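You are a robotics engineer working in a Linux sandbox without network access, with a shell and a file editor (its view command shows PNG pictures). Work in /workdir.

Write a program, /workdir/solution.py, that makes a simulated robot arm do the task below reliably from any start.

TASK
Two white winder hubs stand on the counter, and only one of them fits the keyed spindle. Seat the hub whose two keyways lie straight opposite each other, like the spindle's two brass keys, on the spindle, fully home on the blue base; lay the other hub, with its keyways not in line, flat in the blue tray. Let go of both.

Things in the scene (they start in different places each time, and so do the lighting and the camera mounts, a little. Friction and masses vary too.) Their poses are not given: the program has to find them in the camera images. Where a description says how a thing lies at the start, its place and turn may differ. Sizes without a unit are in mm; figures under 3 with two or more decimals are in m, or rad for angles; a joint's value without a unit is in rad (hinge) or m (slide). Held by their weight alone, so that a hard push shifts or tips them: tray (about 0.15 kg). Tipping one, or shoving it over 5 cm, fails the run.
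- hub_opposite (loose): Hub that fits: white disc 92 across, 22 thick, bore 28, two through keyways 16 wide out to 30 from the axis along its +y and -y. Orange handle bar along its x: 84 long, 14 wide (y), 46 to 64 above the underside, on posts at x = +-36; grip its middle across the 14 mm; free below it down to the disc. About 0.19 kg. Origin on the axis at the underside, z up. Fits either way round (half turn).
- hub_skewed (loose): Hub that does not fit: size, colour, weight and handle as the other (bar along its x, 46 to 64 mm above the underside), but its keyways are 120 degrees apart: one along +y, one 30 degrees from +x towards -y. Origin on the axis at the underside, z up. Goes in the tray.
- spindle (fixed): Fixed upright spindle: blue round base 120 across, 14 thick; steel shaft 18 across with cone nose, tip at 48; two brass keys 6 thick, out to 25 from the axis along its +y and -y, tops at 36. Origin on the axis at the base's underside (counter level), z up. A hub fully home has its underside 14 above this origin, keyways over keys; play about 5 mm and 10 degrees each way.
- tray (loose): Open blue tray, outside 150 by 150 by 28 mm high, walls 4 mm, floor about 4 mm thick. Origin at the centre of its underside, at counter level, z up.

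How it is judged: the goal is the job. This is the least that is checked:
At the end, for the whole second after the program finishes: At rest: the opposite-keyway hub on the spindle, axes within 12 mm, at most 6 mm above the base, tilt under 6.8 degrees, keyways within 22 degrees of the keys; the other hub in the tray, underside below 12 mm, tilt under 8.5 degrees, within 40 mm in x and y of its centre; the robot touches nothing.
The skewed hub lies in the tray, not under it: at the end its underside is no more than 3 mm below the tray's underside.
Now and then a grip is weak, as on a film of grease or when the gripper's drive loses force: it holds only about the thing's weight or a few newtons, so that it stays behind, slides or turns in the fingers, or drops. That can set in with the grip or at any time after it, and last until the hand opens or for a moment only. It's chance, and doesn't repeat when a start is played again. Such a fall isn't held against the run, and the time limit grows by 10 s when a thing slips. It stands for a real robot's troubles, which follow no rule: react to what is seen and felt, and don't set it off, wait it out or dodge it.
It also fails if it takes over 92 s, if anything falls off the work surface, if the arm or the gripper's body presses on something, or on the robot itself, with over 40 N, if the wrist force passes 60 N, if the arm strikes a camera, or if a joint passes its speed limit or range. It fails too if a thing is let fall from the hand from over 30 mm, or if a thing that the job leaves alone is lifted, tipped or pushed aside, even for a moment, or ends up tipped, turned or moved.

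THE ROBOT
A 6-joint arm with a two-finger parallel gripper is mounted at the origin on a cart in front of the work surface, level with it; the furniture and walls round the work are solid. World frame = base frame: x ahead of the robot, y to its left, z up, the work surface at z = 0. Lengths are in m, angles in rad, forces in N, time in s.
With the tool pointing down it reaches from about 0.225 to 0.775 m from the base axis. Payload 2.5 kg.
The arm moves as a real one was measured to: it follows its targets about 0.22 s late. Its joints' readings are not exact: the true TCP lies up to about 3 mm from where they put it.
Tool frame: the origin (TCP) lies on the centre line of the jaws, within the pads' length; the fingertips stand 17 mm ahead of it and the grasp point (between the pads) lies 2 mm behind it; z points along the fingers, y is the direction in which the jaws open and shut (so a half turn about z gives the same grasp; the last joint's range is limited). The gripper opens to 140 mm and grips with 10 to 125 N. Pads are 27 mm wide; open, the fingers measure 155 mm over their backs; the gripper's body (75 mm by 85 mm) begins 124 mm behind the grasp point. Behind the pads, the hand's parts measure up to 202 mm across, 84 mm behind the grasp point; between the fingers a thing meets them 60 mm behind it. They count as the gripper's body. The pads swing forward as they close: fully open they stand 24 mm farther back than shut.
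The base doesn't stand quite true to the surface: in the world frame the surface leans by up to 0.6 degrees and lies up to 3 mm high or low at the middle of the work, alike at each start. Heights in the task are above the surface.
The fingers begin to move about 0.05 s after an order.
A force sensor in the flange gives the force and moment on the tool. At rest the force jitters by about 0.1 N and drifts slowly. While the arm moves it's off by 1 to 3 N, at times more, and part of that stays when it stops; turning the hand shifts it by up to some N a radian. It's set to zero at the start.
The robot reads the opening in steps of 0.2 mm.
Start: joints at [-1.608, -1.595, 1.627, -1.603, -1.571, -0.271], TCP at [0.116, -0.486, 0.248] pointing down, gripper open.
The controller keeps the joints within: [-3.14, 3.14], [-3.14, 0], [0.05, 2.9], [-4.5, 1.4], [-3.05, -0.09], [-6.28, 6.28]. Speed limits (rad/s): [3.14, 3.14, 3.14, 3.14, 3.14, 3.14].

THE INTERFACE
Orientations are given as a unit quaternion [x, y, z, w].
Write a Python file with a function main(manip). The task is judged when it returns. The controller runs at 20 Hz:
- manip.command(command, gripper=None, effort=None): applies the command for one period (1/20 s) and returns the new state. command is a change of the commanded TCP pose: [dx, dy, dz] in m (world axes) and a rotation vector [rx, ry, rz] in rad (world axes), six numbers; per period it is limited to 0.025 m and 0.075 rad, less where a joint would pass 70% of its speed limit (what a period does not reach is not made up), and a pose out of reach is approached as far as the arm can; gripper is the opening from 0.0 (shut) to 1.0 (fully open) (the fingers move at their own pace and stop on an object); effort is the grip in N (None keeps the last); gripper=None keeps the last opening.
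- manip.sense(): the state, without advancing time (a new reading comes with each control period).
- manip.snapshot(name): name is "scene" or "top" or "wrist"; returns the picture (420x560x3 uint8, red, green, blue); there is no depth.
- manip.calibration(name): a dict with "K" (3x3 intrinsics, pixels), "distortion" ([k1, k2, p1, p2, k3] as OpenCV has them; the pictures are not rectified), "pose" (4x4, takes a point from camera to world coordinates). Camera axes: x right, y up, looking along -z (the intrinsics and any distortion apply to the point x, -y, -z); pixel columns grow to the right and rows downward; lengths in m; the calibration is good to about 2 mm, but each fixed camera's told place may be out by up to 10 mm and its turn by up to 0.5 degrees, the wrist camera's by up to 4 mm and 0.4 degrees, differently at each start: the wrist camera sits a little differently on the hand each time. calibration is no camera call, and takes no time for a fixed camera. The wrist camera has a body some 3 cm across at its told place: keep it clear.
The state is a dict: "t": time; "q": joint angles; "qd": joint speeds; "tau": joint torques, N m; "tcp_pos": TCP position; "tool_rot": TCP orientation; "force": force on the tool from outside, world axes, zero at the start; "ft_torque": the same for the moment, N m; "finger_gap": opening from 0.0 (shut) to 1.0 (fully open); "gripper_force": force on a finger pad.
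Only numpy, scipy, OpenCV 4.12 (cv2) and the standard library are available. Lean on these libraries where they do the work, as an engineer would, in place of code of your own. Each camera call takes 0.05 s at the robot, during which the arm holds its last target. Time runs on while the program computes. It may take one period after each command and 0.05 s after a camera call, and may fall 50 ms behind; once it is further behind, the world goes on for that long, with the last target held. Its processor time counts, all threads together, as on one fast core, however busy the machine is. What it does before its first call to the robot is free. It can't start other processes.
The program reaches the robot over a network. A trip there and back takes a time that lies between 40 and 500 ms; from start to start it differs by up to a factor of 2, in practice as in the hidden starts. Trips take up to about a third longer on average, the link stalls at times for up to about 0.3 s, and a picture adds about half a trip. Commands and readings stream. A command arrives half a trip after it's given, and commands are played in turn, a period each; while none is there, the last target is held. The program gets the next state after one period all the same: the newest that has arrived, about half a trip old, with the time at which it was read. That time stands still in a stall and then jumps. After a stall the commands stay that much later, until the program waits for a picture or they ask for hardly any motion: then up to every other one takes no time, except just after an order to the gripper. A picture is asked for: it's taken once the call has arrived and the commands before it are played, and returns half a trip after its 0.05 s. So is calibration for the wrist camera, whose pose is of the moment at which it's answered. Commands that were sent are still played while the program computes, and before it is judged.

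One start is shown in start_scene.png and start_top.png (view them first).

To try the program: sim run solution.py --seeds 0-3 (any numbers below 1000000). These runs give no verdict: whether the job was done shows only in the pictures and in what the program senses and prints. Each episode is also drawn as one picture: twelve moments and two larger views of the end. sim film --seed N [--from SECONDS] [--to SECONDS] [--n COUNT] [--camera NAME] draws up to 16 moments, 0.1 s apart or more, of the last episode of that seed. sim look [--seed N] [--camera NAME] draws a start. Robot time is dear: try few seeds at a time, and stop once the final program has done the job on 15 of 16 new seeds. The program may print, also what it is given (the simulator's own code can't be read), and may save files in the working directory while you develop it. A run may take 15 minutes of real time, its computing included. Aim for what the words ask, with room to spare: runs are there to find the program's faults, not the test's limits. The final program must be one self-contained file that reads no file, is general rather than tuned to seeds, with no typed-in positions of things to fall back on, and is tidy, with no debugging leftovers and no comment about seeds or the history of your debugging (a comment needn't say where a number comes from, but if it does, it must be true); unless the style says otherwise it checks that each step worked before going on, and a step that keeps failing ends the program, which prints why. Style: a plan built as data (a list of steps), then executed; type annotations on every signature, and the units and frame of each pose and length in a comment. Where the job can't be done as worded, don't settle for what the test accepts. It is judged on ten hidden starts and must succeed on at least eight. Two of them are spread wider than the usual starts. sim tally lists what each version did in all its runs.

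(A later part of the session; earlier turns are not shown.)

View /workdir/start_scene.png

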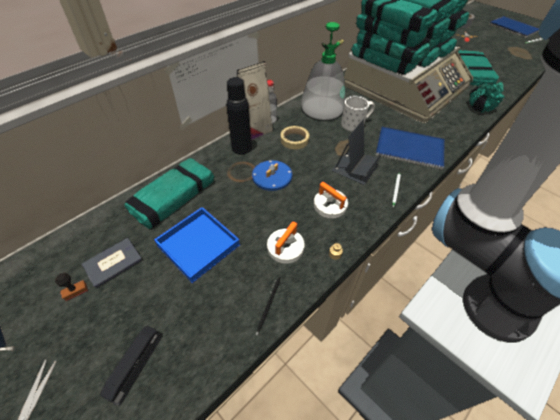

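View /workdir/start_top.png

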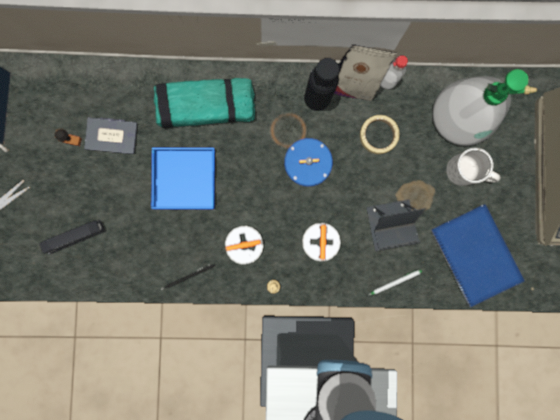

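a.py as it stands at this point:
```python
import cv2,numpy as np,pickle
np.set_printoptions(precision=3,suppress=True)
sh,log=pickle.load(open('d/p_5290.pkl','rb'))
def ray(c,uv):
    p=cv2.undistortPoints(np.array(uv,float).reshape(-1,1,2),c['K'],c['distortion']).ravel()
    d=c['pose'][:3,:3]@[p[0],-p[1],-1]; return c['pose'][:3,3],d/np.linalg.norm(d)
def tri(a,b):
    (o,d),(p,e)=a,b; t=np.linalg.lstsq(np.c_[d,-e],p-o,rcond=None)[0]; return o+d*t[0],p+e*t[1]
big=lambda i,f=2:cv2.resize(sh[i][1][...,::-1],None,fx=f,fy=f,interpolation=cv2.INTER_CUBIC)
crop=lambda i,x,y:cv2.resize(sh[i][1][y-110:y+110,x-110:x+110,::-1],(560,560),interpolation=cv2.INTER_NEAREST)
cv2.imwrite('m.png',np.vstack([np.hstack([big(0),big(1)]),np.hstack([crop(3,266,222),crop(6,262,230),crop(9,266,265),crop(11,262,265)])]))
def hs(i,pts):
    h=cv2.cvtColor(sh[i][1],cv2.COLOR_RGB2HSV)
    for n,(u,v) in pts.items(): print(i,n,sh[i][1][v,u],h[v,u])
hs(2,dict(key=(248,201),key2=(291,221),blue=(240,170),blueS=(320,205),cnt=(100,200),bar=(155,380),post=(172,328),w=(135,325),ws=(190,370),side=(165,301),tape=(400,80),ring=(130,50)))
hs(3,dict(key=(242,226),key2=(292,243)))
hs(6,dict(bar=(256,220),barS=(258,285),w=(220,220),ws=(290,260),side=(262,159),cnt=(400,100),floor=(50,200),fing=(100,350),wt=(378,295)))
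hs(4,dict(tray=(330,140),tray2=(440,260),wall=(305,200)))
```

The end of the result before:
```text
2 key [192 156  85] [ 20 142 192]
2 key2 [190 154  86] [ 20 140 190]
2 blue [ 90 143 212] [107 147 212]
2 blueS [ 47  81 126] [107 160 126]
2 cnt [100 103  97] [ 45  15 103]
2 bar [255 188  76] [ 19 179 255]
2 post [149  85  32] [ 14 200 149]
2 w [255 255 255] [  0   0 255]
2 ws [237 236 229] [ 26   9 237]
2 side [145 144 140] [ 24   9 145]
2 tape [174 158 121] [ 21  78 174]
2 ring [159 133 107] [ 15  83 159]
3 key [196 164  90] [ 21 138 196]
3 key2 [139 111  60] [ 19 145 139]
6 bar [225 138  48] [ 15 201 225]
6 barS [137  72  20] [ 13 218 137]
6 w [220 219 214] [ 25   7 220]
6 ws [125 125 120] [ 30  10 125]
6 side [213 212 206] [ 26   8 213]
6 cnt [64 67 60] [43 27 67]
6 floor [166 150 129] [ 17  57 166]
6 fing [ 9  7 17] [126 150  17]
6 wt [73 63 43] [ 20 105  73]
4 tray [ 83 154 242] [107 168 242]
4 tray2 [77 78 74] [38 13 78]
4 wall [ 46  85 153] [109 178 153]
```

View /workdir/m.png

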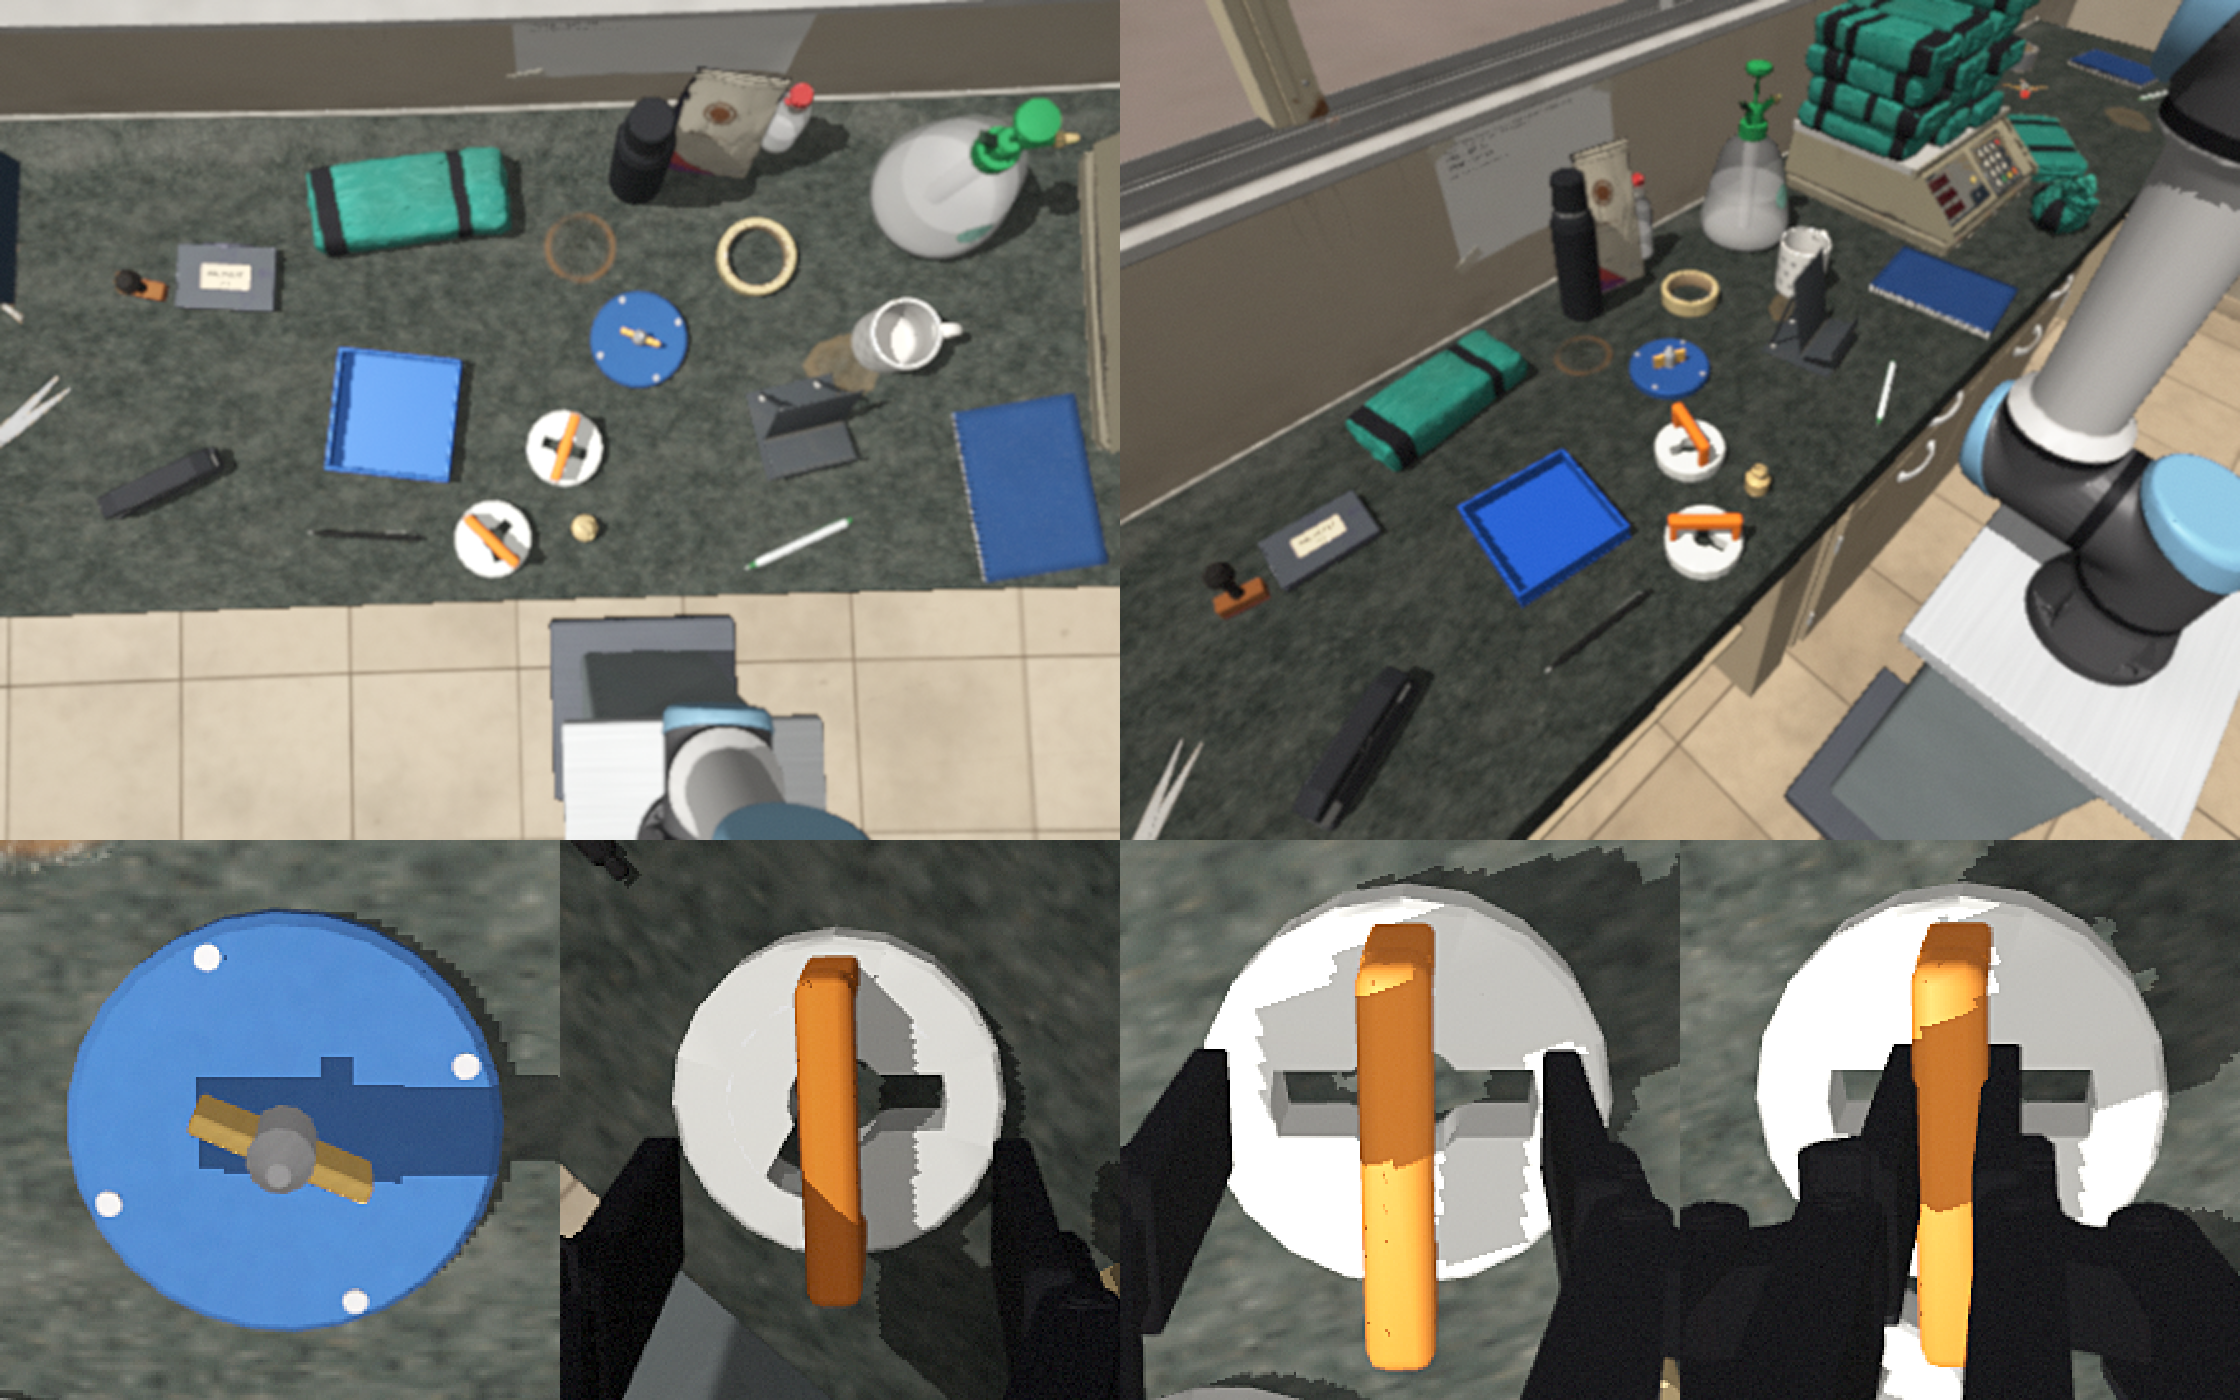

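```bash
cd /workdir; cat >> a.py <<'E'
for n,a,b in [('thermos',(652,118),(447,178)),('holder',(858,398),(702,243)),('holderL',(772,410),(682,285)),('weight',(586,528),(640,470)),('mug',(905,333),(685,240)),('spray',(1038,120),(640,67))]:
    print(n,tri(ray(sh[0][2],np.array(a)/2),ray(sh[1][2],np.array(b)/2)))
E
python3 a.py | tail -6
cat > solution.py <<'E'
"""Seat the hub with opposite keyways on the spindle and lay the other hub in the tray.

The overhead camera gives rough places; the wrist camera refines them by fitting the known
shapes to colour silhouettes. The same camera measures the hub in the hand and the spindle,
so most of its mounting error cancels when the one is put on the other.

Units are m, rad, N and s unless a comment says otherwise. A pose is a 4x4 matrix that takes
points from a thing's own frame to the world (robot base) frame, unless noted. A thing's own
frame has its origin at the centre of its underside, z up.
"""
from __future__ import annotations

import itertools
from dataclasses import dataclass, field
from functools import partial
from typing import Any, Callable, Sequence

import cv2
import numpy as np
from scipy.optimize import least_squares
from scipy.spatial.transform import Rotation

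Array = np.ndarray

# Shapes: m, each in the thing's own frame.
DISC_RADIUS, DISC_TOP = 0.046, 0.022
BAR_LENGTH, BAR_WIDTH, BAR_TOP, BAR_ROUNDING = 0.084, 0.014, 0.064, 0.003
KEYWAY_REACH = 0.030
BASE_RADIUS, BASE_TOP = 0.060, 0.014
KEY_REACH, KEY_WIDTH, KEY_TOP, SPINDLE_TIP = 0.025, 0.006, 0.036, 0.048
TRAY_SIDE, TRAY_RIM, TRAY_FLOOR = 0.150, 0.028, 0.004

# Hand.
GRIP_HEIGHT = 0.053     # m, TCP above the underside of the hub being gripped
GRIP_FORCE = 20.0       # N, so light that a jammed hub slides before the wrist is overloaded
OPEN, AJAR, SHUT = 1.0, 0.32, 0.0   # shares of the full opening
HOLDING = (0.05, 0.13)  # shares of the full opening that are read with the bar in the fingers

# Heights: m, along world z.
VIEW_HEIGHT = 0.150     # TCP while looking at a thing, and between looks
HIGH = 0.260            # TCP above the tall clutter, and for a wide view
CLEARANCE = 0.025       # underside of a carried hub above whatever it passes

# Motion.
PERIOD = 0.05           # s
TRAVEL_SPEED, CARRY_SPEED, APPROACH_SPEED = 0.35, 0.20, 0.12   # m/s, peak
ENTRY_SPEED, TOUCH_SPEED = 0.018, 0.004                        # m/s, steady
TURN_SPEED = 1.1        # rad/s, peak
BUMP_FORCE, JAM_FORCE, TOUCH_FORCE = 15.0, 7.0, 3.5            # N, change from before a move
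SEAT_WINDOW = 0.007     # m, how far above or below its estimate a seat is felt for
MAX_GRASP_TILT = np.radians(45)

MAX_FAILURES = 4        # of any one step


class StepFailed(Exception):
    """A step's check did not pass; the message says why."""


# ------------------------------------------------------------------------------- geometry

def make_pose(position: Sequence[float], yaw: float = 0.0) -> Array:
    """Upright pose at position (m), turned by yaw (rad) about z."""
    pose = np.eye(4)
    pose[:3, :3] = Rotation.from_euler("z", yaw).as_matrix()
    pose[:3, 3] = position
    return pose


def yaw_of(pose: Array) -> float:
    """Heading (rad) of the pose's x axis."""
    return float(np.arctan2(pose[1, 0], pose[0, 0]))


def tilt_of(pose: Array) -> float:
    """Angle (rad) between the pose's z axis and the vertical."""
    return float(np.arccos(np.clip(pose[2, 2], -1.0, 1.0)))


def wrap(angle: float, period: float) -> float:
    """The angle (rad) brought within half a period (rad) of zero."""
    return (angle + period / 2) % period - period / 2


def transform(pose: Array, points: Array) -> Array:
    """Points (n x 3, m) taken from the pose's own frame to its parent frame."""
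    return points @ pose[:3, :3].T + pose[:3, 3]


def at_height(pose: Array, z: float) -> Array:
    """The pose moved vertically to world height z (m)."""
    return make_pose([0, 0, z - pose[2, 3]]) @ pose


def levelled(pose: Array) -> Array:
    """The pose with its tilt taken out."""
    return make_pose(pose[:3, 3], yaw_of(pose))


def facing_out(pose: Array) -> Array:
    """The pose or its half turn, whichever keeps the wrist camera on the side away from the arm."""
    return pose if pose[:2, 0] @ pose[:2, 3] >= 0 else pose @ make_pose([0, 0, 0], np.pi)


def tool_over(thing: Array, height: float) -> Array:
    """TCP pose pointing down a thing's axis from height (m) above its origin, x along its x."""
    return thing @ make_pose([0, 0, height]) @ np.diag([1.0, -1.0, -1.0, 1.0])


def ring(radius: float, z: float, count: int = 48) -> Array:
    """Points (m) on a circle about the z axis."""
    angles = np.linspace(0, 2 * np.pi, count, endpoint=False)
    return np.c_[radius * np.cos(angles), radius * np.sin(angles), np.full(count, z)]


def rectangle(length: float, width: float, z: float) -> Array:
    """Corners (m) of a level rectangle centred on the z axis, its length along x."""
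    return np.array([[sx * length / 2, sy * width / 2, z]
                     for sx, sy in itertools.product((-1, 1), repeat=2)])


def handle_points() -> Array:
    """Points (m, hub frame) that span the rounded bar and its posts."""
    ball = np.array([p for p in itertools.product((-1, 0, 1), repeat=3) if any(p) and p[2] >= 0])
    ball = BAR_ROUNDING * ball / np.linalg.norm(ball, axis=1, keepdims=True)
    core = partial(rectangle, BAR_LENGTH - 2 * BAR_ROUNDING, BAR_WIDTH - 2 * BAR_ROUNDING)
    corners = np.vstack([core(BAR_TOP - BAR_ROUNDING), core(DISC_TOP)])
    return (corners[:, None] + ball).reshape(-1, 3)


HANDLE = handle_points()
DISC_FACE = ring(DISC_RADIUS, DISC_TOP)
DISC = np.vstack([DISC_FACE, ring(DISC_RADIUS, 0.0)])
BASE = np.vstack([ring(BASE_RADIUS, BASE_TOP), ring(BASE_RADIUS, 0.0)])
KEYS = np.vstack([rectangle(KEY_WIDTH, 2 * KEY_REACH, z) for z in (BASE_TOP, KEY_TOP)])
TRAY = np.vstack([rectangle(TRAY_SIDE, TRAY_SIDE, z) for z in (0.0, TRAY_RIM)])
DIRECTIONS = ring(1.0, 0.0, 36)[:, :2].T   # unit vectors in the image plane


# --------------------------------------------------------------------------------- vision

class View:
    """One picture with its camera model; camera is the camera's pose (y up, looking along -z)."""

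    def __init__(self, rgb: Array, calibration: dict[str, Any], camera: Array) -> None:
        self.rgb = rgb
        self.hsv = cv2.cvtColor(rgb, cv2.COLOR_RGB2HSV)
        self.intrinsics = np.asarray(calibration["K"], float)
        self.distortion = np.asarray(calibration["distortion"], float)
        self.camera = camera @ np.diag([1.0, -1.0, -1.0, 1.0])   # pose with OpenCV's axes
        self.from_world = np.linalg.inv(self.camera)

    def pixels(self, points: Array) -> Array:
        """Picture coordinates (px) of world points (m)."""
        return cv2.projectPoints(transform(self.from_world, points), np.zeros(3), np.zeros(3),
                                 self.intrinsics, self.distortion)[0].reshape(-1, 2)

    def rays(self, pixels: Array) -> Array:
        """Undistorted x/z and y/z of picture coordinates (px)."""
        return cv2.undistortPoints(pixels.reshape(-1, 1, 2).astype(float),
                                   self.intrinsics, self.distortion).reshape(-1, 2)

    def on_plane(self, pixels: Array, z: float) -> Array:
        """World x, y (m) at which picture coordinates (px) meet the level plane at z (m)."""
        rays = self.rays(pixels)
        rays = np.c_[rays, np.ones(len(rays))] @ self.camera[:3, :3].T
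        origin = self.camera[:3, 3]
        return (origin + rays * (z - origin[2]) / rays[:, 2:])[:, :2]

    def sample(self, image: Array, points: Array) -> Array:
        """Values of an image of this view at world points (m)."""
        u, v = np.round(self.pixels(points)).astype(int).T
        return image[v.clip(0, image.shape[0] - 1), u.clip(0, image.shape[1] - 1)]

    def silhouette(self, points: Array, margin: int) -> Array:
        """Mask of the convex hull of world points (m), grown by margin (px)."""
        mask = np.zeros(self.rgb.shape[:2], np.uint8)
        hull = cv2.convexHull(np.round(self.pixels(points)).astype(np.int32))
        cv2.fillConvexPoly(mask, hull, 255)
        cv2.polylines(mask, [hull], True, 255, 2 * margin + 1)
        return mask

    def model_extent(self, points: Array) -> Array:
        """How far (undistorted px) world points (m) reach in each of DIRECTIONS."""
        local = transform(self.from_world, points)
        return self.intrinsics[0, 0] * (local[:, :2] / local[:, 2:] @ DIRECTIONS).max(axis=0)

    def seen_extent(self, mask: Array, name: str) -> Array:
        """How far (undistorted px) the mask's larger patches reach in each of DIRECTIONS."""
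        patches = outlines(mask, 20)
        if not patches:
            raise StepFailed(f"the {name} is not in the picture")
        largest = max(map(cv2.contourArea, patches))
        edge = np.vstack([p for p in patches if cv2.contourArea(p) > 0.1 * largest])
        return self.intrinsics[0, 0] * (self.rays(edge) @ DIRECTIONS).max(axis=0)

    def orange(self) -> Array:
        """Mask of handle colour, which turns yellowish where it is overexposed."""
        return (cv2.inRange(self.hsv, (5, 160, 60), (20, 255, 255))
                | cv2.inRange(self.hsv, (8, 115, 245), (27, 255, 255)))

    def brass(self) -> Array:
        """Mask of key colour."""
        return cv2.inRange(self.hsv, (10, 70, 50), (35, 255, 255))

    def blue(self) -> Array:
        """Mask of the colour of the tray and the spindle's base."""
        return cv2.inRange(self.hsv, (97, 90, 45), (122, 255, 255))

    def white(self) -> Array:
        """Mask of colourless things that, even in shadow, are brighter than the counter."""
        grey = cv2.inRange(self.hsv, (0, 0, 30), (180, 52, 255))
        value = self.hsv[..., 2]
        counter = np.median(value[::4, ::4][grey[::4, ::4] > 0])
        bright = grey & cv2.compare(value, float(1.25 * counter + 15), cv2.CMP_GT)
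        return cv2.morphologyEx(bright, cv2.MORPH_OPEN, np.ones((3, 3), np.uint8))


@dataclass
class Part:
    """A patch of one colour whose outline lies between those of two sets of model points."""
    name: str
    mask: Array
    outer: Array   # m, the thing's own frame
    inner: Array   # m, the thing's own frame


def outlines(mask: Array, min_area: float) -> list[Array]:
    """Outer contours (px) of the mask's patches larger than min_area (px squared)."""
    contours, _ = cv2.findContours(mask, cv2.RETR_EXTERNAL, cv2.CHAIN_APPROX_SIMPLE)
    return [c for c in contours if cv2.contourArea(c) > min_area]


def fit_pose(view: View, parts: list[Part], guess: Array, spread: Sequence[float],
             margins: Sequence[int]) -> tuple[Array, float]:
    """Pose that matches the parts' outlines, and the share of the outlines that it explains.

    spread is the guess's expected error along (m) and about (rad) its own x, y and z. Each pass
    uses only what lies within the next of margins (px) of the model; hidden stretches of an
    outline are outliers to a robust loss.
    """
    def pose_at(scaled: Array) -> Array:
        offset = scaled * spread
        step = make_pose(offset[:3])
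        step[:3, :3] = cv2.Rodrigues(offset[3:])[0]
        return guess @ step

    def misfit(scaled: Array, extents: list[Array]) -> Array:
        pose = pose_at(scaled)
        errors = []
        for part, seen in zip(parts, extents):
            outer = view.model_extent(transform(pose, part.outer))
            inner = outer if part.inner is part.outer else view.model_extent(
                transform(pose, part.inner))
            errors.append(seen - np.clip(seen, inner, outer))
        return np.concatenate(errors)

    def residuals(scaled: Array, extents: list[Array], tolerance: float) -> Array:
        errors = misfit(scaled, extents) / tolerance
        return np.r_[np.sign(errors) * np.sqrt(np.log1p(errors ** 2)), scaled]

    solution = np.zeros(6)
    for margin in margins:
        extents = [view.seen_extent(
            p.mask & view.silhouette(transform(pose_at(solution), p.outer), margin), p.name)
            for p in parts]
        solution = least_squares(residuals, solution, args=(extents, margin / 6), method="lm",
                                 ftol=1e-4, xtol=1e-4, max_nfev=200).x
    return pose_at(solution), float(np.mean(np.abs(misfit(solution, extents)) < 1.5))


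def checked(fit: tuple[Array, float], name: str, least: float = 0.6) -> Array:
    """The fitted pose, provided that it explains at least that share of the outlines."""
    pose, share = fit
    if share < least:
        raise StepFailed(f"the {name} matches only {share:.0%} of its outline")
    return pose


def hub_parts(view: View) -> list[Part]:
    """Handle and disc; the disc's side may be too dark to count as white."""
    return [Part("handle", view.orange(), HANDLE, HANDLE),
            Part("disc", view.white(), DISC, DISC_FACE)]


def find_handles(view: View) -> list[Array]:
    """Upright hub poses under the handle-sized orange patches, those on most white first."""
    white, found = view.white(), []
    for outline in outlines(view.orange(), 40):
        centre, (a, b), degrees = cv2.minAreaRect(view.on_plane(outline, BAR_TOP).astype(np.float32))
        if 0.6 * BAR_LENGTH < max(a, b) < 1.6 * BAR_LENGTH:
            pose = make_pose([*centre, 0.0], np.radians(degrees if a > b else degrees + 90))
            whiteness = np.mean(view.sample(white, transform(pose, ring(0.036, DISC_TOP))) > 0)
            if whiteness > 0.2:
                found.append((whiteness, pose))
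    return [pose for _, pose in sorted(found, key=lambda item: -item[0])]


def find_blue(view: View, name: str, side: float, fill: float, z: float) -> Array:
    """Pose of the blue patch that best fills that share of a square of side (m) at height z (m)."""
    found = []
    for outline in outlines(view.blue(), 400):
        points = view.on_plane(outline, z).astype(np.float32)
        centre, (a, b), degrees = cv2.minAreaRect(points)
        area = cv2.contourArea(cv2.convexHull(points))
        error = abs(a / side - 1) + abs(b / side - 1) + abs(area / (a * b) - fill)
        found.append((error, make_pose([*centre, 0.0], wrap(np.radians(degrees), np.pi / 2))))
    error, pose = min(found, key=lambda item: item[0], default=(np.inf, None))
    if error > 0.3:
        raise StepFailed(f"no blue patch has the shape of the {name}")
    return pose


def along_keys(view: View, spindle: Array) -> Array:
    """The spindle's pose, turned so that its y lies along the brass seen on its base."""
    centre = view.silhouette(transform(spindle, ring(KEY_REACH + 0.012, KEY_TOP)), 0)
    pixels = cv2.findNonZero(view.brass() & centre)
    if pixels is None or len(pixels) < 8:
        raise StepFailed("the spindle's keys are not to be seen")
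    points = view.on_plane(pixels, KEY_TOP).astype(np.float32)
    dx, dy = cv2.fitLine(points, cv2.DIST_L2, 0, 1e-4, 1e-4).ravel()[:2]
    return facing_out(make_pose(spindle[:3, 3], np.arctan2(dy, dx) - np.pi / 2))


def keyway_brightness(view: View, hub: Array) -> float:
    """Brightness of the brighter of the hub's +y and -y keyway places, relative to its face.

    The dark counter shows through both places only if the keyways lie opposite each other.
    """
    value = view.hsv[..., 2]
    place = np.array([[x, y, DISC_TOP] for x in np.linspace(-0.008, 0.008, 17)
                      for y in np.linspace(KEYWAY_REACH - 0.009, KEYWAY_REACH - 0.002, 8)])
    places = [np.percentile(view.sample(value, transform(hub, place * [1, side, 1])), 20)
              for side in (1, -1)]
    return float(max(places) / np.median(view.sample(value, transform(hub, ring(0.038, DISC_TOP)))))


# ---------------------------------------------------------------------------------- robot

class Robot:
    """Smooth, guarded moves over the delayed link. target is the commanded TCP pose."""

    def __init__(self, manip: Any) -> None:
        self.manip = manip
        self.state = manip.sense()
        self.target = self.tcp()
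        self.wrist = manip.calibration("wrist")
        self.camera_in_tool = np.linalg.inv(self.target) @ self.wrist["pose"]   # tool frame
        self.forces = [np.asarray(self.state["force"])]
        self.carrying = False

    def tcp(self) -> Array:
        """The TCP pose as last read."""
        pose = make_pose(self.state["tcp_pos"])
        pose[:3, :3] = Rotation.from_quat(self.state["tool_rot"]).as_matrix()
        return pose

    def force(self, periods: int) -> Array:
        """Force on the tool (N, world axes), averaged over the last periods."""
        return np.mean(self.forces[-periods:], axis=0)

    def holds_bar(self) -> bool:
        """Whether the fingers stand as far apart as the bar is wide."""
        return HOLDING[0] < self.state["finger_gap"] < HOLDING[1]

    @staticmethod
    def difference(start: Array, goal: Array) -> Array:
        """Shift (m) and rotation vector (rad) from one pose to another, world axes."""
        return np.r_[goal[:3, 3] - start[:3, 3],
                     Rotation.from_matrix(goal[:3, :3] @ start[:3, :3].T).as_rotvec()]

    def tick(self, change: Array, opening: float | None = None) -> None:
        """Change the target by a shift (m) and a rotation vector (rad), world axes, for a period."""
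        self.state = self.manip.command(change, gripper=opening, effort=GRIP_FORCE)
        self.target[:3, 3] += change[:3]
        self.target[:3, :3] = Rotation.from_rotvec(change[3:]).as_matrix() @ self.target[:3, :3]
        self.forces.append(np.asarray(self.state["force"]))
        if self.carrying and not self.holds_bar():
            self.carrying = False
            raise StepFailed("the hub slipped out of the fingers")

    def back_off(self, reason: str) -> None:
        """Take the target back to the last read pose after a bump, and fail the step."""
        change = self.difference(self.target, self.tcp())
        periods = int(max(np.linalg.norm(change[:3]) / 0.015, np.linalg.norm(change[3:]) / 0.05)) + 1
        for _ in range(periods):
            self.tick(change / periods)
        raise StepFailed(reason)

    def move(self, goal: Array, speed: float, opening: float | None = None,
             settle: bool = True) -> None:
        """Move the TCP straight to the goal pose, at a peak speed (m/s); stop at a bump."""
        rest = self.force(4)
        change = self.difference(self.target, goal)
        duration = np.pi / 2 * max(np.linalg.norm(change[:3]) / speed,
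                                   np.linalg.norm(change[3:]) / TURN_SPEED, 0.2)
        progress = (1 - np.cos(np.linspace(0, np.pi, int(duration / PERIOD) + 2))) / 2
        for share in np.diff(progress):
            self.tick(share * change, opening)
            if np.linalg.norm(self.force(2) - rest) > BUMP_FORCE and change[2] < 0.01:
                self.back_off("the hand bumped into something")
        if settle:
            self.settle(rest)

    def settle(self, rest: Array) -> None:
        """Wait for the arm to reach its target; rest is the force (N) to be felt meanwhile."""
        for _ in range(60):
            self.tick(np.zeros(6))
            error = self.difference(self.tcp(), self.target)
            if np.linalg.norm(error[:3]) < 0.0006 and np.linalg.norm(error[3:]) < 0.003:
                return
            if np.linalg.norm(self.force(2) - rest) > BUMP_FORCE:
                self.back_off("the hand bumped into something")
        self.target = self.tcp()
        raise StepFailed("the arm did not reach its target")

    def feel_down(self, z: float, speed: float, limit: float, rest: Array, wait: bool) -> bool:
        """Lower the TCP towards height z (m) at speed (m/s); True if it met over limit (N).

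        rest is the free-hanging force (N, world axes); with wait, feeling goes on until the arm
        has caught up with its target.
        """
        for _ in range(int((self.target[2, 3] - z) / (speed * PERIOD)) + 30):
            drop = min(speed * PERIOD, self.target[2, 3] - z)
            if drop < 1e-6 and (not wait or self.state["tcp_pos"][2] < z + 0.0003):
                break
            self.tick(np.array([0, 0, -drop, 0, 0, 0]))
            if self.force(2)[2] - rest[2] > limit:
                rise = self.state["tcp_pos"][2] - self.target[2, 3]
                self.tick(np.array([0, 0, min(rise, 0.02), 0, 0, 0]))
                return True
        return False

    def set_fingers(self, opening: float) -> None:
        """Order an opening (share of full) and wait until the fingers reach it or grip."""
        self.carrying = False
        gripping = 0
        for _ in range(40):
            self.tick(np.zeros(6), opening)
            gap = self.state["finger_gap"]
            gripping = gripping + 1 if opening == SHUT and gap < HOLDING[1] else 0
            if abs(gap - opening) < 0.02 or gripping > 4:
                return

    def look(self) -> View:
        """A picture from the wrist camera; the arm must have settled."""
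        rgb = self.manip.snapshot("wrist")
        self.tick(np.zeros(6))
        return View(rgb, self.wrist, self.tcp() @ self.camera_in_tool)

    def rise(self, z: float, opening: float | None = None) -> None:
        """Move the TCP straight up to height z (m), unless it is about that high already."""
        if self.target[2, 3] < z - 0.01:
            self.move(at_height(self.target, z), CARRY_SPEED, opening, settle=False)

    def look_down_on(self, thing: Array, z: float = VIEW_HEIGHT) -> View:
        """A picture with the empty, open hand at height z (m) over a thing's pose."""
        self.rise(VIEW_HEIGHT)
        self.move(at_height(tool_over(facing_out(levelled(thing)), 0.0), z), TRAVEL_SPEED, OPEN)
        return self.look()


# ---------------------------------------------------------------------------------- steps

@dataclass(eq=False)
class Hub:
    """What is known of one hub."""
    pose: Array                       # where it was last seen or held
    keyways: float = 1.0              # see keyway_brightness
    in_tool: Array | None = None      # its pose in the tool frame while it is held
    placed: bool = False              # seen to lie where it belongs


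@dataclass(eq=False)
class Place:
    """Where a hub is to go."""
    name: str
    seat: float                       # m, a placed hub's underside above the place's origin
    top: float                        # m, its highest point above its origin
    reach: float                      # m, how far off its axis a placed hub may be
    keyed: bool
    pose: Array = field(default_factory=partial(np.eye, 4))
    hub: Hub | None = None


@dataclass
class Cell:
    """The robot and what it has learnt of the scene."""
    robot: Robot
    hubs: list[Hub] = field(default_factory=list)
    spindle: Place = field(default_factory=partial(
        Place, "spindle", BASE_TOP, SPINDLE_TIP, 0.009, True))
    tray: Place = field(default_factory=partial(Place, "tray", TRAY_FLOOR, TRAY_RIM, 0.030, False))

    def other(self, hub: Hub) -> Hub:
        """The hub that is not this one."""
        return self.hubs[1 - self.hubs.index(hub)]


def survey(cell: Cell) -> None:
    """Find rough poses of everything from overhead."""
    calibration = cell.robot.manip.calibration("top")
    view = View(cell.robot.manip.snapshot("top"), calibration, np.asarray(calibration["pose"]))
    handles = find_handles(view)
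    if len(handles) < 2:
        raise StepFailed(f"{len(handles)} of the 2 hubs found")
    cell.hubs = sorted((Hub(facing_out(pose)) for pose in handles[:2]), key=lambda h: h.pose[1, 3])
    cell.tray.pose = find_blue(view, "tray", TRAY_SIDE, 1.0, TRAY_RIM)
    base = find_blue(view, "spindle", 2 * BASE_RADIUS, np.pi / 4, BASE_TOP)
    cell.spindle.pose = along_keys(view, base)


def swing_in(cell: Cell) -> None:
    """Bring the hand over the hubs, high above the clutter."""
    middle = np.mean([hub.pose[:3, 3] for hub in cell.hubs], axis=0)
    cell.robot.move(tool_over(make_pose(middle), HIGH), TRAVEL_SPEED, OPEN, settle=False)


def measure_spindle(cell: Cell) -> None:
    """Refine the spindle's pose, with the hand turned as it will be when seating the hub."""
    view = cell.robot.look_down_on(cell.spindle.pose)
    guess = along_keys(view, find_blue(view, "spindle", 2 * BASE_RADIUS, np.pi / 4, BASE_TOP))
    if guess[:2, 0] @ cell.robot.target[:2, 0] < 0:
        guess = guess @ make_pose([0, 0, 0], np.pi)
    parts = [Part("base", view.blue(), BASE, BASE), Part("keys", view.brass(), KEYS, KEYS)]
    fit = fit_pose(view, parts, guess, (0.01, 0.01, 0.004, 0.001, 0.001, 0.2), (15, 5))
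    cell.spindle.pose = levelled(checked(fit, "spindle"))


def fit_tray(view: View, guess: Array) -> tuple[Array, float]:
    """fit_pose for the tray."""
    parts = [Part("tray", view.blue(), TRAY, TRAY)]
    return fit_pose(view, parts, guess, (0.02, 0.02, 0.003, 0.001, 0.001, 0.2), (35, 12, 5))


def measure_tray(cell: Cell) -> None:
    """Refine the tray's pose."""
    view = cell.robot.look_down_on(make_pose(cell.tray.pose[:3, 3]))
    cell.tray.pose = levelled(checked(fit_tray(view, cell.tray.pose), "tray", 0.45))


def measure_hub(cell: Cell, hub: Hub) -> View:
    """Refine a hub's pose from straight above it."""
    view = cell.robot.look_down_on(hub.pose)
    fit = fit_pose(view, hub_parts(view), facing_out(hub.pose),
                   (0.02, 0.02, 0.01, 0.1, 0.1, 0.2), (30, 12, 5))
    hub.pose = checked(fit, "hub")
    if tilt_of(hub.pose) < np.radians(4):
        hub.pose = levelled(hub.pose)
    return view


def inspect_hub(cell: Cell, index: int) -> None:
    """Measure one of the hubs and look through its keyways."""
    hub = cell.hubs[index]
    view = measure_hub(cell, hub)
    hub.keyways = keyway_brightness(view, hub.pose)


def assign_hubs(cell: Cell) -> None:
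    """Decide which hub goes where."""
    opposite, skewed = sorted(cell.hubs, key=lambda hub: hub.keyways)
    if opposite.keyways > 0.8 * skewed.keyways:
        raise StepFailed("the two hubs' keyways look alike")
    cell.spindle.hub, cell.tray.hub = opposite, skewed


def find_again(cell: Cell, place: Place) -> None:
    """After a mishap, let go and find the hub near where it was last held, however it lies."""
    robot, hub = cell.robot, place.hub
    if robot.carrying:
        set_down_here(cell, place)
    robot.set_fingers(AJAR)
    view = robot.look_down_on(hub.pose, HIGH - 0.04)
    other = cell.other(hub).pose[:2, 3]
    handles = [pose for pose in find_handles(view) if np.linalg.norm(pose[:2, 3] - other) > 0.04]
    if not handles:
        raise StepFailed("the hub is nowhere to be seen")
    guess = min(handles, key=lambda pose: np.linalg.norm(pose[:2, 3] - hub.pose[:2, 3]))
    fit = fit_pose(view, hub_parts(view), at_height(guess, BASE_TOP),
                   (0.04, 0.04, 0.02, 0.5, 0.5, 0.3), (36, 24, 12, 5))
    hub.pose = fit[0]
    measure_hub(cell, hub)
    hub.placed = misplacement(hub, place) is None
    if not hub.placed and not place.keyed:
        tray, share = fit_tray(view, place.pose)
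        if share > 0.6:
            place.pose = levelled(tray)


def set_down_here(cell: Cell, place: Place) -> None:
    """Lower a hub that is still in the fingers until something bears it."""
    robot, hub = cell.robot, place.hub
    robot.settle(robot.force(4))
    held = robot.target @ hub.in_tool
    robot.feel_down(robot.target[2, 3] - held[2, 3] - SEAT_WINDOW, ENTRY_SPEED, TOUCH_FORCE,
                    robot.force(4), wait=True)


def grasp(cell: Cell, place: Place) -> None:
    """Come down the hub's axis and close on the middle of its bar."""
    robot, hub = cell.robot, place.hub
    if tilt_of(hub.pose) > MAX_GRASP_TILT:
        raise StepFailed("the hub has toppled, and its handle is out of reach")
    hub.pose = facing_out(hub.pose)
    grip = tool_over(hub.pose, GRIP_HEIGHT)
    hub.in_tool = np.linalg.inv(grip) @ hub.pose
    robot.rise(VIEW_HEIGHT)
    robot.move(tool_over(hub.pose, VIEW_HEIGHT - 0.025), TRAVEL_SPEED, AJAR, settle=False)
    robot.move(tool_over(hub.pose, BAR_TOP + 0.028), APPROACH_SPEED, settle=False)
    robot.move(grip, APPROACH_SPEED / 2)
    robot.set_fingers(SHUT)
    if not robot.holds_bar():
        raise StepFailed("the fingers did not close on the bar")
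    robot.carrying = True


def distance_to_path(point: Array, start: Array, end: Array) -> float:
    """Level distance (m) of one pose from the straight path between two others."""
    offset, path = (point - start)[:2, 3], (end - start)[:2, 3]
    along = np.clip(offset @ path / max(path @ path, 1e-9), 0, 1)
    return float(np.linalg.norm(offset - along * path))


def carry_height(cell: Cell, place: Place) -> float:
    """World height (m) of the hub's underside that clears everything on its way to the place."""
    obstacles = [(cell.other(place.hub).pose, DISC_RADIUS, BAR_TOP),
                 (cell.spindle.pose, KEY_REACH, SPINDLE_TIP)]
    tops = [pose[2, 3] + top for pose, radius, top in obstacles
            if distance_to_path(pose, place.hub.pose, place.pose) < radius + DISC_RADIUS + 0.012]
    return max([*tops, place.pose[2, 3] + TRAY_RIM + 0.01]) + CLEARANCE


def measure_in_hand(cell: Cell, hub: Hub) -> None:
    """Update how the hub sits in the fingers; it can slide along them and turn about their y."""
    view, tcp = cell.robot.look(), cell.robot.tcp()
    fit = fit_pose(view, hub_parts(view), tcp @ hub.in_tool,
                   (0.01, 0.004, 0.01, 0.005, 0.1, 0.01), (30, 12, 5))
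    hub.pose = checked(fit, "held hub", 0.45)
    if tilt_of(hub.pose) < np.radians(3):
        hub.pose = levelled(hub.pose)
    hub.in_tool = np.linalg.inv(tcp) @ hub.pose


def lift(cell: Cell, place: Place) -> None:
    """Raise the hub, level it, and see that it has come along."""
    robot, hub = cell.robot, place.hub
    to_tool = np.linalg.inv(hub.in_tool)
    if tilt_of(hub.pose) > 0:
        robot.move(hub.pose @ make_pose([0, 0, 0.03]) @ to_tool, APPROACH_SPEED / 2, settle=False)
    raised = at_height(levelled(robot.target @ hub.in_tool), carry_height(cell, place))
    robot.move(raised @ to_tool, APPROACH_SPEED)
    measure_in_hand(cell, hub)
    if hub.pose[2, 3] < raised[2, 3] - 0.012:
        raise StepFailed("the hub is sliding out of the fingers")


def seated_pose(place: Place) -> Array:
    """The pose in which the hub is to be left."""
    yaw = yaw_of(place.pose if place.keyed else place.hub.pose)
    return make_pose(place.pose[:3, 3] + [0, 0, place.seat], yaw)


def carry(cell: Cell, place: Place) -> None:
    """Take the hub over its place."""
    robot, hub = cell.robot, place.hub
    above = at_height(seated_pose(place), carry_height(cell, place))
    try:
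        robot.move(above @ np.linalg.inv(hub.in_tool), CARRY_SPEED)
    finally:
        hub.pose = robot.tcp() @ hub.in_tool


def line_up(cell: Cell, place: Place) -> None:
    """See the hub in the fingers, and correct the hand until the hub hangs true over its seat."""
    robot, hub = cell.robot, place.hub
    above = at_height(seated_pose(place), place.pose[2, 3] + place.top + 0.008)
    for _ in range(3):
        measure_in_hand(cell, hub)
        error = robot.difference(hub.pose, above)
        robot.move(above @ np.linalg.inv(hub.in_tool), APPROACH_SPEED / 2)
        if np.linalg.norm(error[:2]) < place.reach / 3 and np.linalg.norm(error[3:]) < 0.1:
            return
    raise StepFailed("the hub keeps shifting in the fingers")


def lower(cell: Cell, place: Place) -> None:
    """Lower the hub until its seat bears it."""
    robot, hub = cell.robot, place.hub
    seat = seated_pose(place)[2, 3]
    z = seat + robot.target[2, 3] - (robot.target @ hub.in_tool)[2, 3]   # of the TCP when home
    rest = robot.force(4)
    if not robot.feel_down(z + SEAT_WINDOW, ENTRY_SPEED, JAM_FORCE, rest, wait=False):
        robot.feel_down(z - SEAT_WINDOW, TOUCH_SPEED, TOUCH_FORCE, rest, wait=True)
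    if robot.target[2, 3] > z + SEAT_WINDOW:
        robot.settle(robot.force(4))
        measure_in_hand(cell, hub)
        if hub.pose[2, 3] > seat + SEAT_WINDOW:
            robot.move(at_height(robot.target, z + place.top - place.seat + CLEARANCE),
                       APPROACH_SPEED)
            raise Jammed(f"the hub stopped {1000 * (hub.pose[2, 3] - seat):.0f} mm above its seat")
    hub.pose = seated_pose(place)


def release(cell: Cell, place: Place) -> None:
    """Open the fingers."""
    cell.robot.set_fingers(AJAR)
    if cell.robot.state["finger_gap"] < AJAR - 0.05:
        raise StepFailed(f"the fingers did not open over the {place.name}")


def misplacement(hub: Hub, place: Place) -> str | None:
    """What is wrong with how the hub lies at the place, if anything."""
    offset = transform(np.linalg.inv(place.pose), hub.pose[None, :3, 3])[0]   # m, place's frame
    if np.linalg.norm(offset[:2], 2 if place.keyed else np.inf) > place.reach:
        return "off centre"
    if offset[2] > place.seat + 0.009:
        return "too high"
    if tilt_of(hub.pose) > np.radians(6):
        return "tilted"
    if place.keyed and abs(wrap(yaw_of(hub.pose) - yaw_of(place.pose), np.pi)) > np.radians(18):
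        return "turned off the keys"
    return None


def verify(cell: Cell, place: Place) -> None:
    """Withdraw the hand and see that the hub lies as it should."""
    measure_hub(cell, place.hub)
    fault = misplacement(place.hub, place)
    if fault:
        raise StepFailed(f"the hub lies {fault}")
    place.hub.placed = True


# ----------------------------------------------------------------------------------- plan

@dataclass(frozen=True)
class Step:
    """One checked action of the plan."""
    name: str
    action: Callable[[Cell], object]
    on_failure: str | None = None     # step to go back to; by default this one is repeated
    on_jam: str | None = None         # step to go back to if the hub jams
    recovery: bool = False            # reached only by going back
    skip: Callable[[], bool] = bool   # true once the step is no longer needed


def survey_plan() -> list[Step]:
    """Steps that find everything and tell the hubs apart."""
    return [
        Step("survey from overhead", survey),
        Step("swing in", swing_in),
        Step("measure the spindle", measure_spindle),
        Step("measure the tray", measure_tray),
        Step("inspect the left hub", partial(inspect_hub, index=1)),
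        Step("inspect the right hub", partial(inspect_hub, index=0)),
        Step("tell the hubs apart", assign_hubs, on_failure="inspect the left hub"),
    ]


def transfer_plan(place: Place) -> list[Step]:
    """Steps that bring one hub to its place."""
    def step(name: str, action: Callable[[Cell, Place], None], **options: Any) -> Step:
        return Step(f"{place.name}: {name}", partial(action, place=place),
                    on_failure=f"{place.name}: find the hub again",
                    skip=lambda: place.hub.placed, **options)

    return [
        step("find the hub again", find_again, recovery=True),
        step("grasp", grasp),
        step("lift", lift),
        step("carry", carry),
        step("line up", line_up),
        step("lower", lower, on_jam=f"{place.name}: line up"),
        step("release", release),
        step("verify", verify),
    ]


def job_plan(cell: Cell) -> list[Step]:
    """Both transfers, beginning with the hub whose way passes farther from the other hub."""
    def room(place: Place) -> float:
        return distance_to_path(cell.other(place.hub).pose, place.hub.pose, place.pose)

    places = sorted([cell.spindle, cell.tray], key=room, reverse=True)
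    return [step for place in places for step in transfer_plan(place)]


def execute(plan: list[Step], cell: Cell) -> bool:
    """Run the plan, going back after a failure; False once a step has failed too often."""
    names = [step.name for step in plan]
    failures = dict.fromkeys(names, 0)
    index, gone_back = 0, False
    while index < len(plan):
        step = plan[index]
        try:
            if not step.skip() and (gone_back or not step.recovery):
                step.action(cell)
            index, gone_back = index + 1, False
        except StepFailed as failure:
            failures[step.name] += 1
            print(f"{cell.robot.state['t']:.1f} s, {step.name}: {failure}")
            if failures[step.name] >= MAX_FAILURES:
                print(f"Giving up: '{step.name}' failed {MAX_FAILURES} times, lastly as {failure}.")
                return False
            back = step.on_jam if isinstance(failure, Jammed) else step.on_failure
            index, gone_back = names.index(back or step.name), True
    return True


def main(manip: Any) -> None:
    """Do the job with the robot interface manip."""
    cell = Cell(Robot(manip))
    if execute(survey_plan(), cell) and execute(job_plan(cell), cell):
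        print("Done: one hub is home on the spindle and the other lies in the tray.")
E
python3 - <<'E'
s=open('/workdir/solution.py').read()
s=s.replace('''says why."""

''','''says why."""


class Jammed(StepFailed):
    """The hub stopped short of its seat, and has been lifted clear again."""

''',1)
open('/workdir/solution.py','w').write(s)
E
cat > off.py <<'E'
import pickle,time,numpy as np,cv2
from solution import *
np.set_printoptions(precision=1,suppress=True,linewidth=200)
sh,log=pickle.load(open('d/p_5290.pkl','rb'))
V=[View(s[1],s[2],s[2]['pose']) for s in sh]
def d(p): return f"{p[:3,3]*1000} rpy {np.degrees(Rotation.from_matrix(p[:3,:3]).as_euler('xyz'))}"
v=V[0]
H=find_handles(v); print([d(h) for h in H]); tr=find_blue(v,'t',TRAY_SIDE,1,TRAY_RIM); sp=along_keys(v,find_blue(v,'s',.12,np.pi/4,BASE_TOP)); print(d(tr),d(sp))
for i in (2,3):
    view=V[i]; t=time.process_time()
    guess = along_keys(view, find_blue(view, "spindle", 2 * BASE_RADIUS, np.pi / 4, BASE_TOP))
    parts = [Part("base", view.blue(), BASE, BASE), Part("keys", view.brass(), KEYS, KEYS)]
    p,s = fit_pose(view, parts, guess, (0.01, 0.01, 0.004, 0.001, 0.001, 0.2), (15, 5)); print(d(guess),'|',d(p),s,time.process_time()-t)
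p,s=fit_tray(V[4],tr);print('tray',d(p),s)
H.sort(key=lambda h:-h[1,3])
for i,h in ((5,0),(6,0),(7,1),(8,1),(9,1),(10,1),(14,1),(5,1),(6,1),(2,1),(7,0)):
    view=V[i];t=time.process_time()
    p,s=fit_pose(view,hub_parts(view),facing_out(H[h]),(0.02, 0.02, 0.01, 0.1, 0.1, 0.2), (30, 12, 5));print(sh[i][0],h,d(p),round(s,2),round(keyway_brightness(view,p),2),round(time.process_time()-t,3))
for i in (10,11):
    view=V[i];st=sh[i][3];T=make_pose(st['tcp_pos']);T[:3,:3]=Rotation.from_quat(st['tool_rot']).as_matrix()
    it=np.linalg.inv(tool_over(np.eye(4),.053))
    p,s=fit_pose(view,hub_parts(view),T@it,(0.01, 0.004, 0.01, 0.005, 0.1, 0.01), (30, 12, 5));print(d(p),d(np.linalg.inv(T)@p),s)
E
python3 off.py
```

```text
thermos (array([0.841, 0.047, 0.215]), array([0.837, 0.042, 0.214]))
holder (array([ 0.539, -0.182,  0.138]), array([ 0.539, -0.181,  0.138]))
holderL (array([ 0.529, -0.089,  0.119]), array([ 0.511, -0.101,  0.12 ]))
weight (array([0.396, 0.125, 0.012]), array([0.391, 0.122, 0.012]))
mug (array([ 0.618, -0.259,  0.07 ]), array([ 0.616, -0.26 ,  0.07 ]))
spray (array([ 0.804, -0.332,  0.275]), array([ 0.799, -0.336,  0.275]))
['[496.1 149.9   0. ] rpy [  0.    0.  155.9]', '[386.7 240.8   0. ] rpy [ 0.   0.  45.6]']
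[543.5 358.6   0. ] rpy [ 0.   0.  -7.7] [629.6  53.    0. ] rpy [  0.    0.  -23.1]
[619.4  51.1   0. ] rpy [  0.    0.  -23.3] | [618.3  51.4  -2.6] rpy [ -0.    0.  -23.2] 0.8194444444444444 0.01711786999999987
[619.6  51.4   0. ] rpy [  0.    0.  -23.6] | [618.5  51.5  -2.4] rpy [  0.    0.  -23.8] 0.8194444444444444 0.013075930000000069
tray [531.7 356.5  -2. ] rpy [ 0.  -0.  -7.4] 1.0
hub 0 [377.6 235.3  -6.7] rpy [-0.1 -1.5 45.6] 0.99 1.0 0.023
hub2 0 [377.6 235.4  -5.5] rpy [-0.  -0.9 45.6] 0.96 1.0 0.022
hub 1 [483.8 149.4  -6.3] rpy [ -0.1  -0.7 -19.6] 0.99 0.19 0.021
hub2 1 [484.3 149.8  -5.3] rpy [  0.3  -0.8 -19.7] 0.97 0.2 0.02
pre 1 [484.9 149.7  -3.9] rpy [  0.1  -1.7 -19.4] 0.9 0.31 0.019
grip 1 [488.1 152.2  -4.3] rpy [  0.2  -5.1 -20.1] 0.75 0.31 0.026
after 1 [485.2 152.6  -6. ] rpy [  0.3  -0.9 -20. ] 0.97 0.19 0.027
hub 1 [488.5 143.2  -5.3] rpy [  0.    0.6 -19.8] 0.97 0.4 0.022
hub2 1 [488.7 143.2  -4.9] rpy [  0.4   0.5 -19.4] 0.93 0.43 0.021
sp 1 [482.8 148.1  -4.5] rpy [ -0.2  -2.9 -19.7] 1.0 0.53 0.019
hub 0 [372.3 242.   -7. ] rpy [ 0.4 -0.4 45.9] 0.82 0.82 0.026
[488.2 152.   -4.1] rpy [  0.1  -5.3 -20. ] [-8.7  0.2 61.4] rpy [-179.9    5.2    0.2] 0.7638888888888888
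[488.1 151.7  58.8] rpy [  0.   -5.4 -20. ] [-8.3  0.5 61. ] rpy [-179.9    5.4    0.2] 0.75
```

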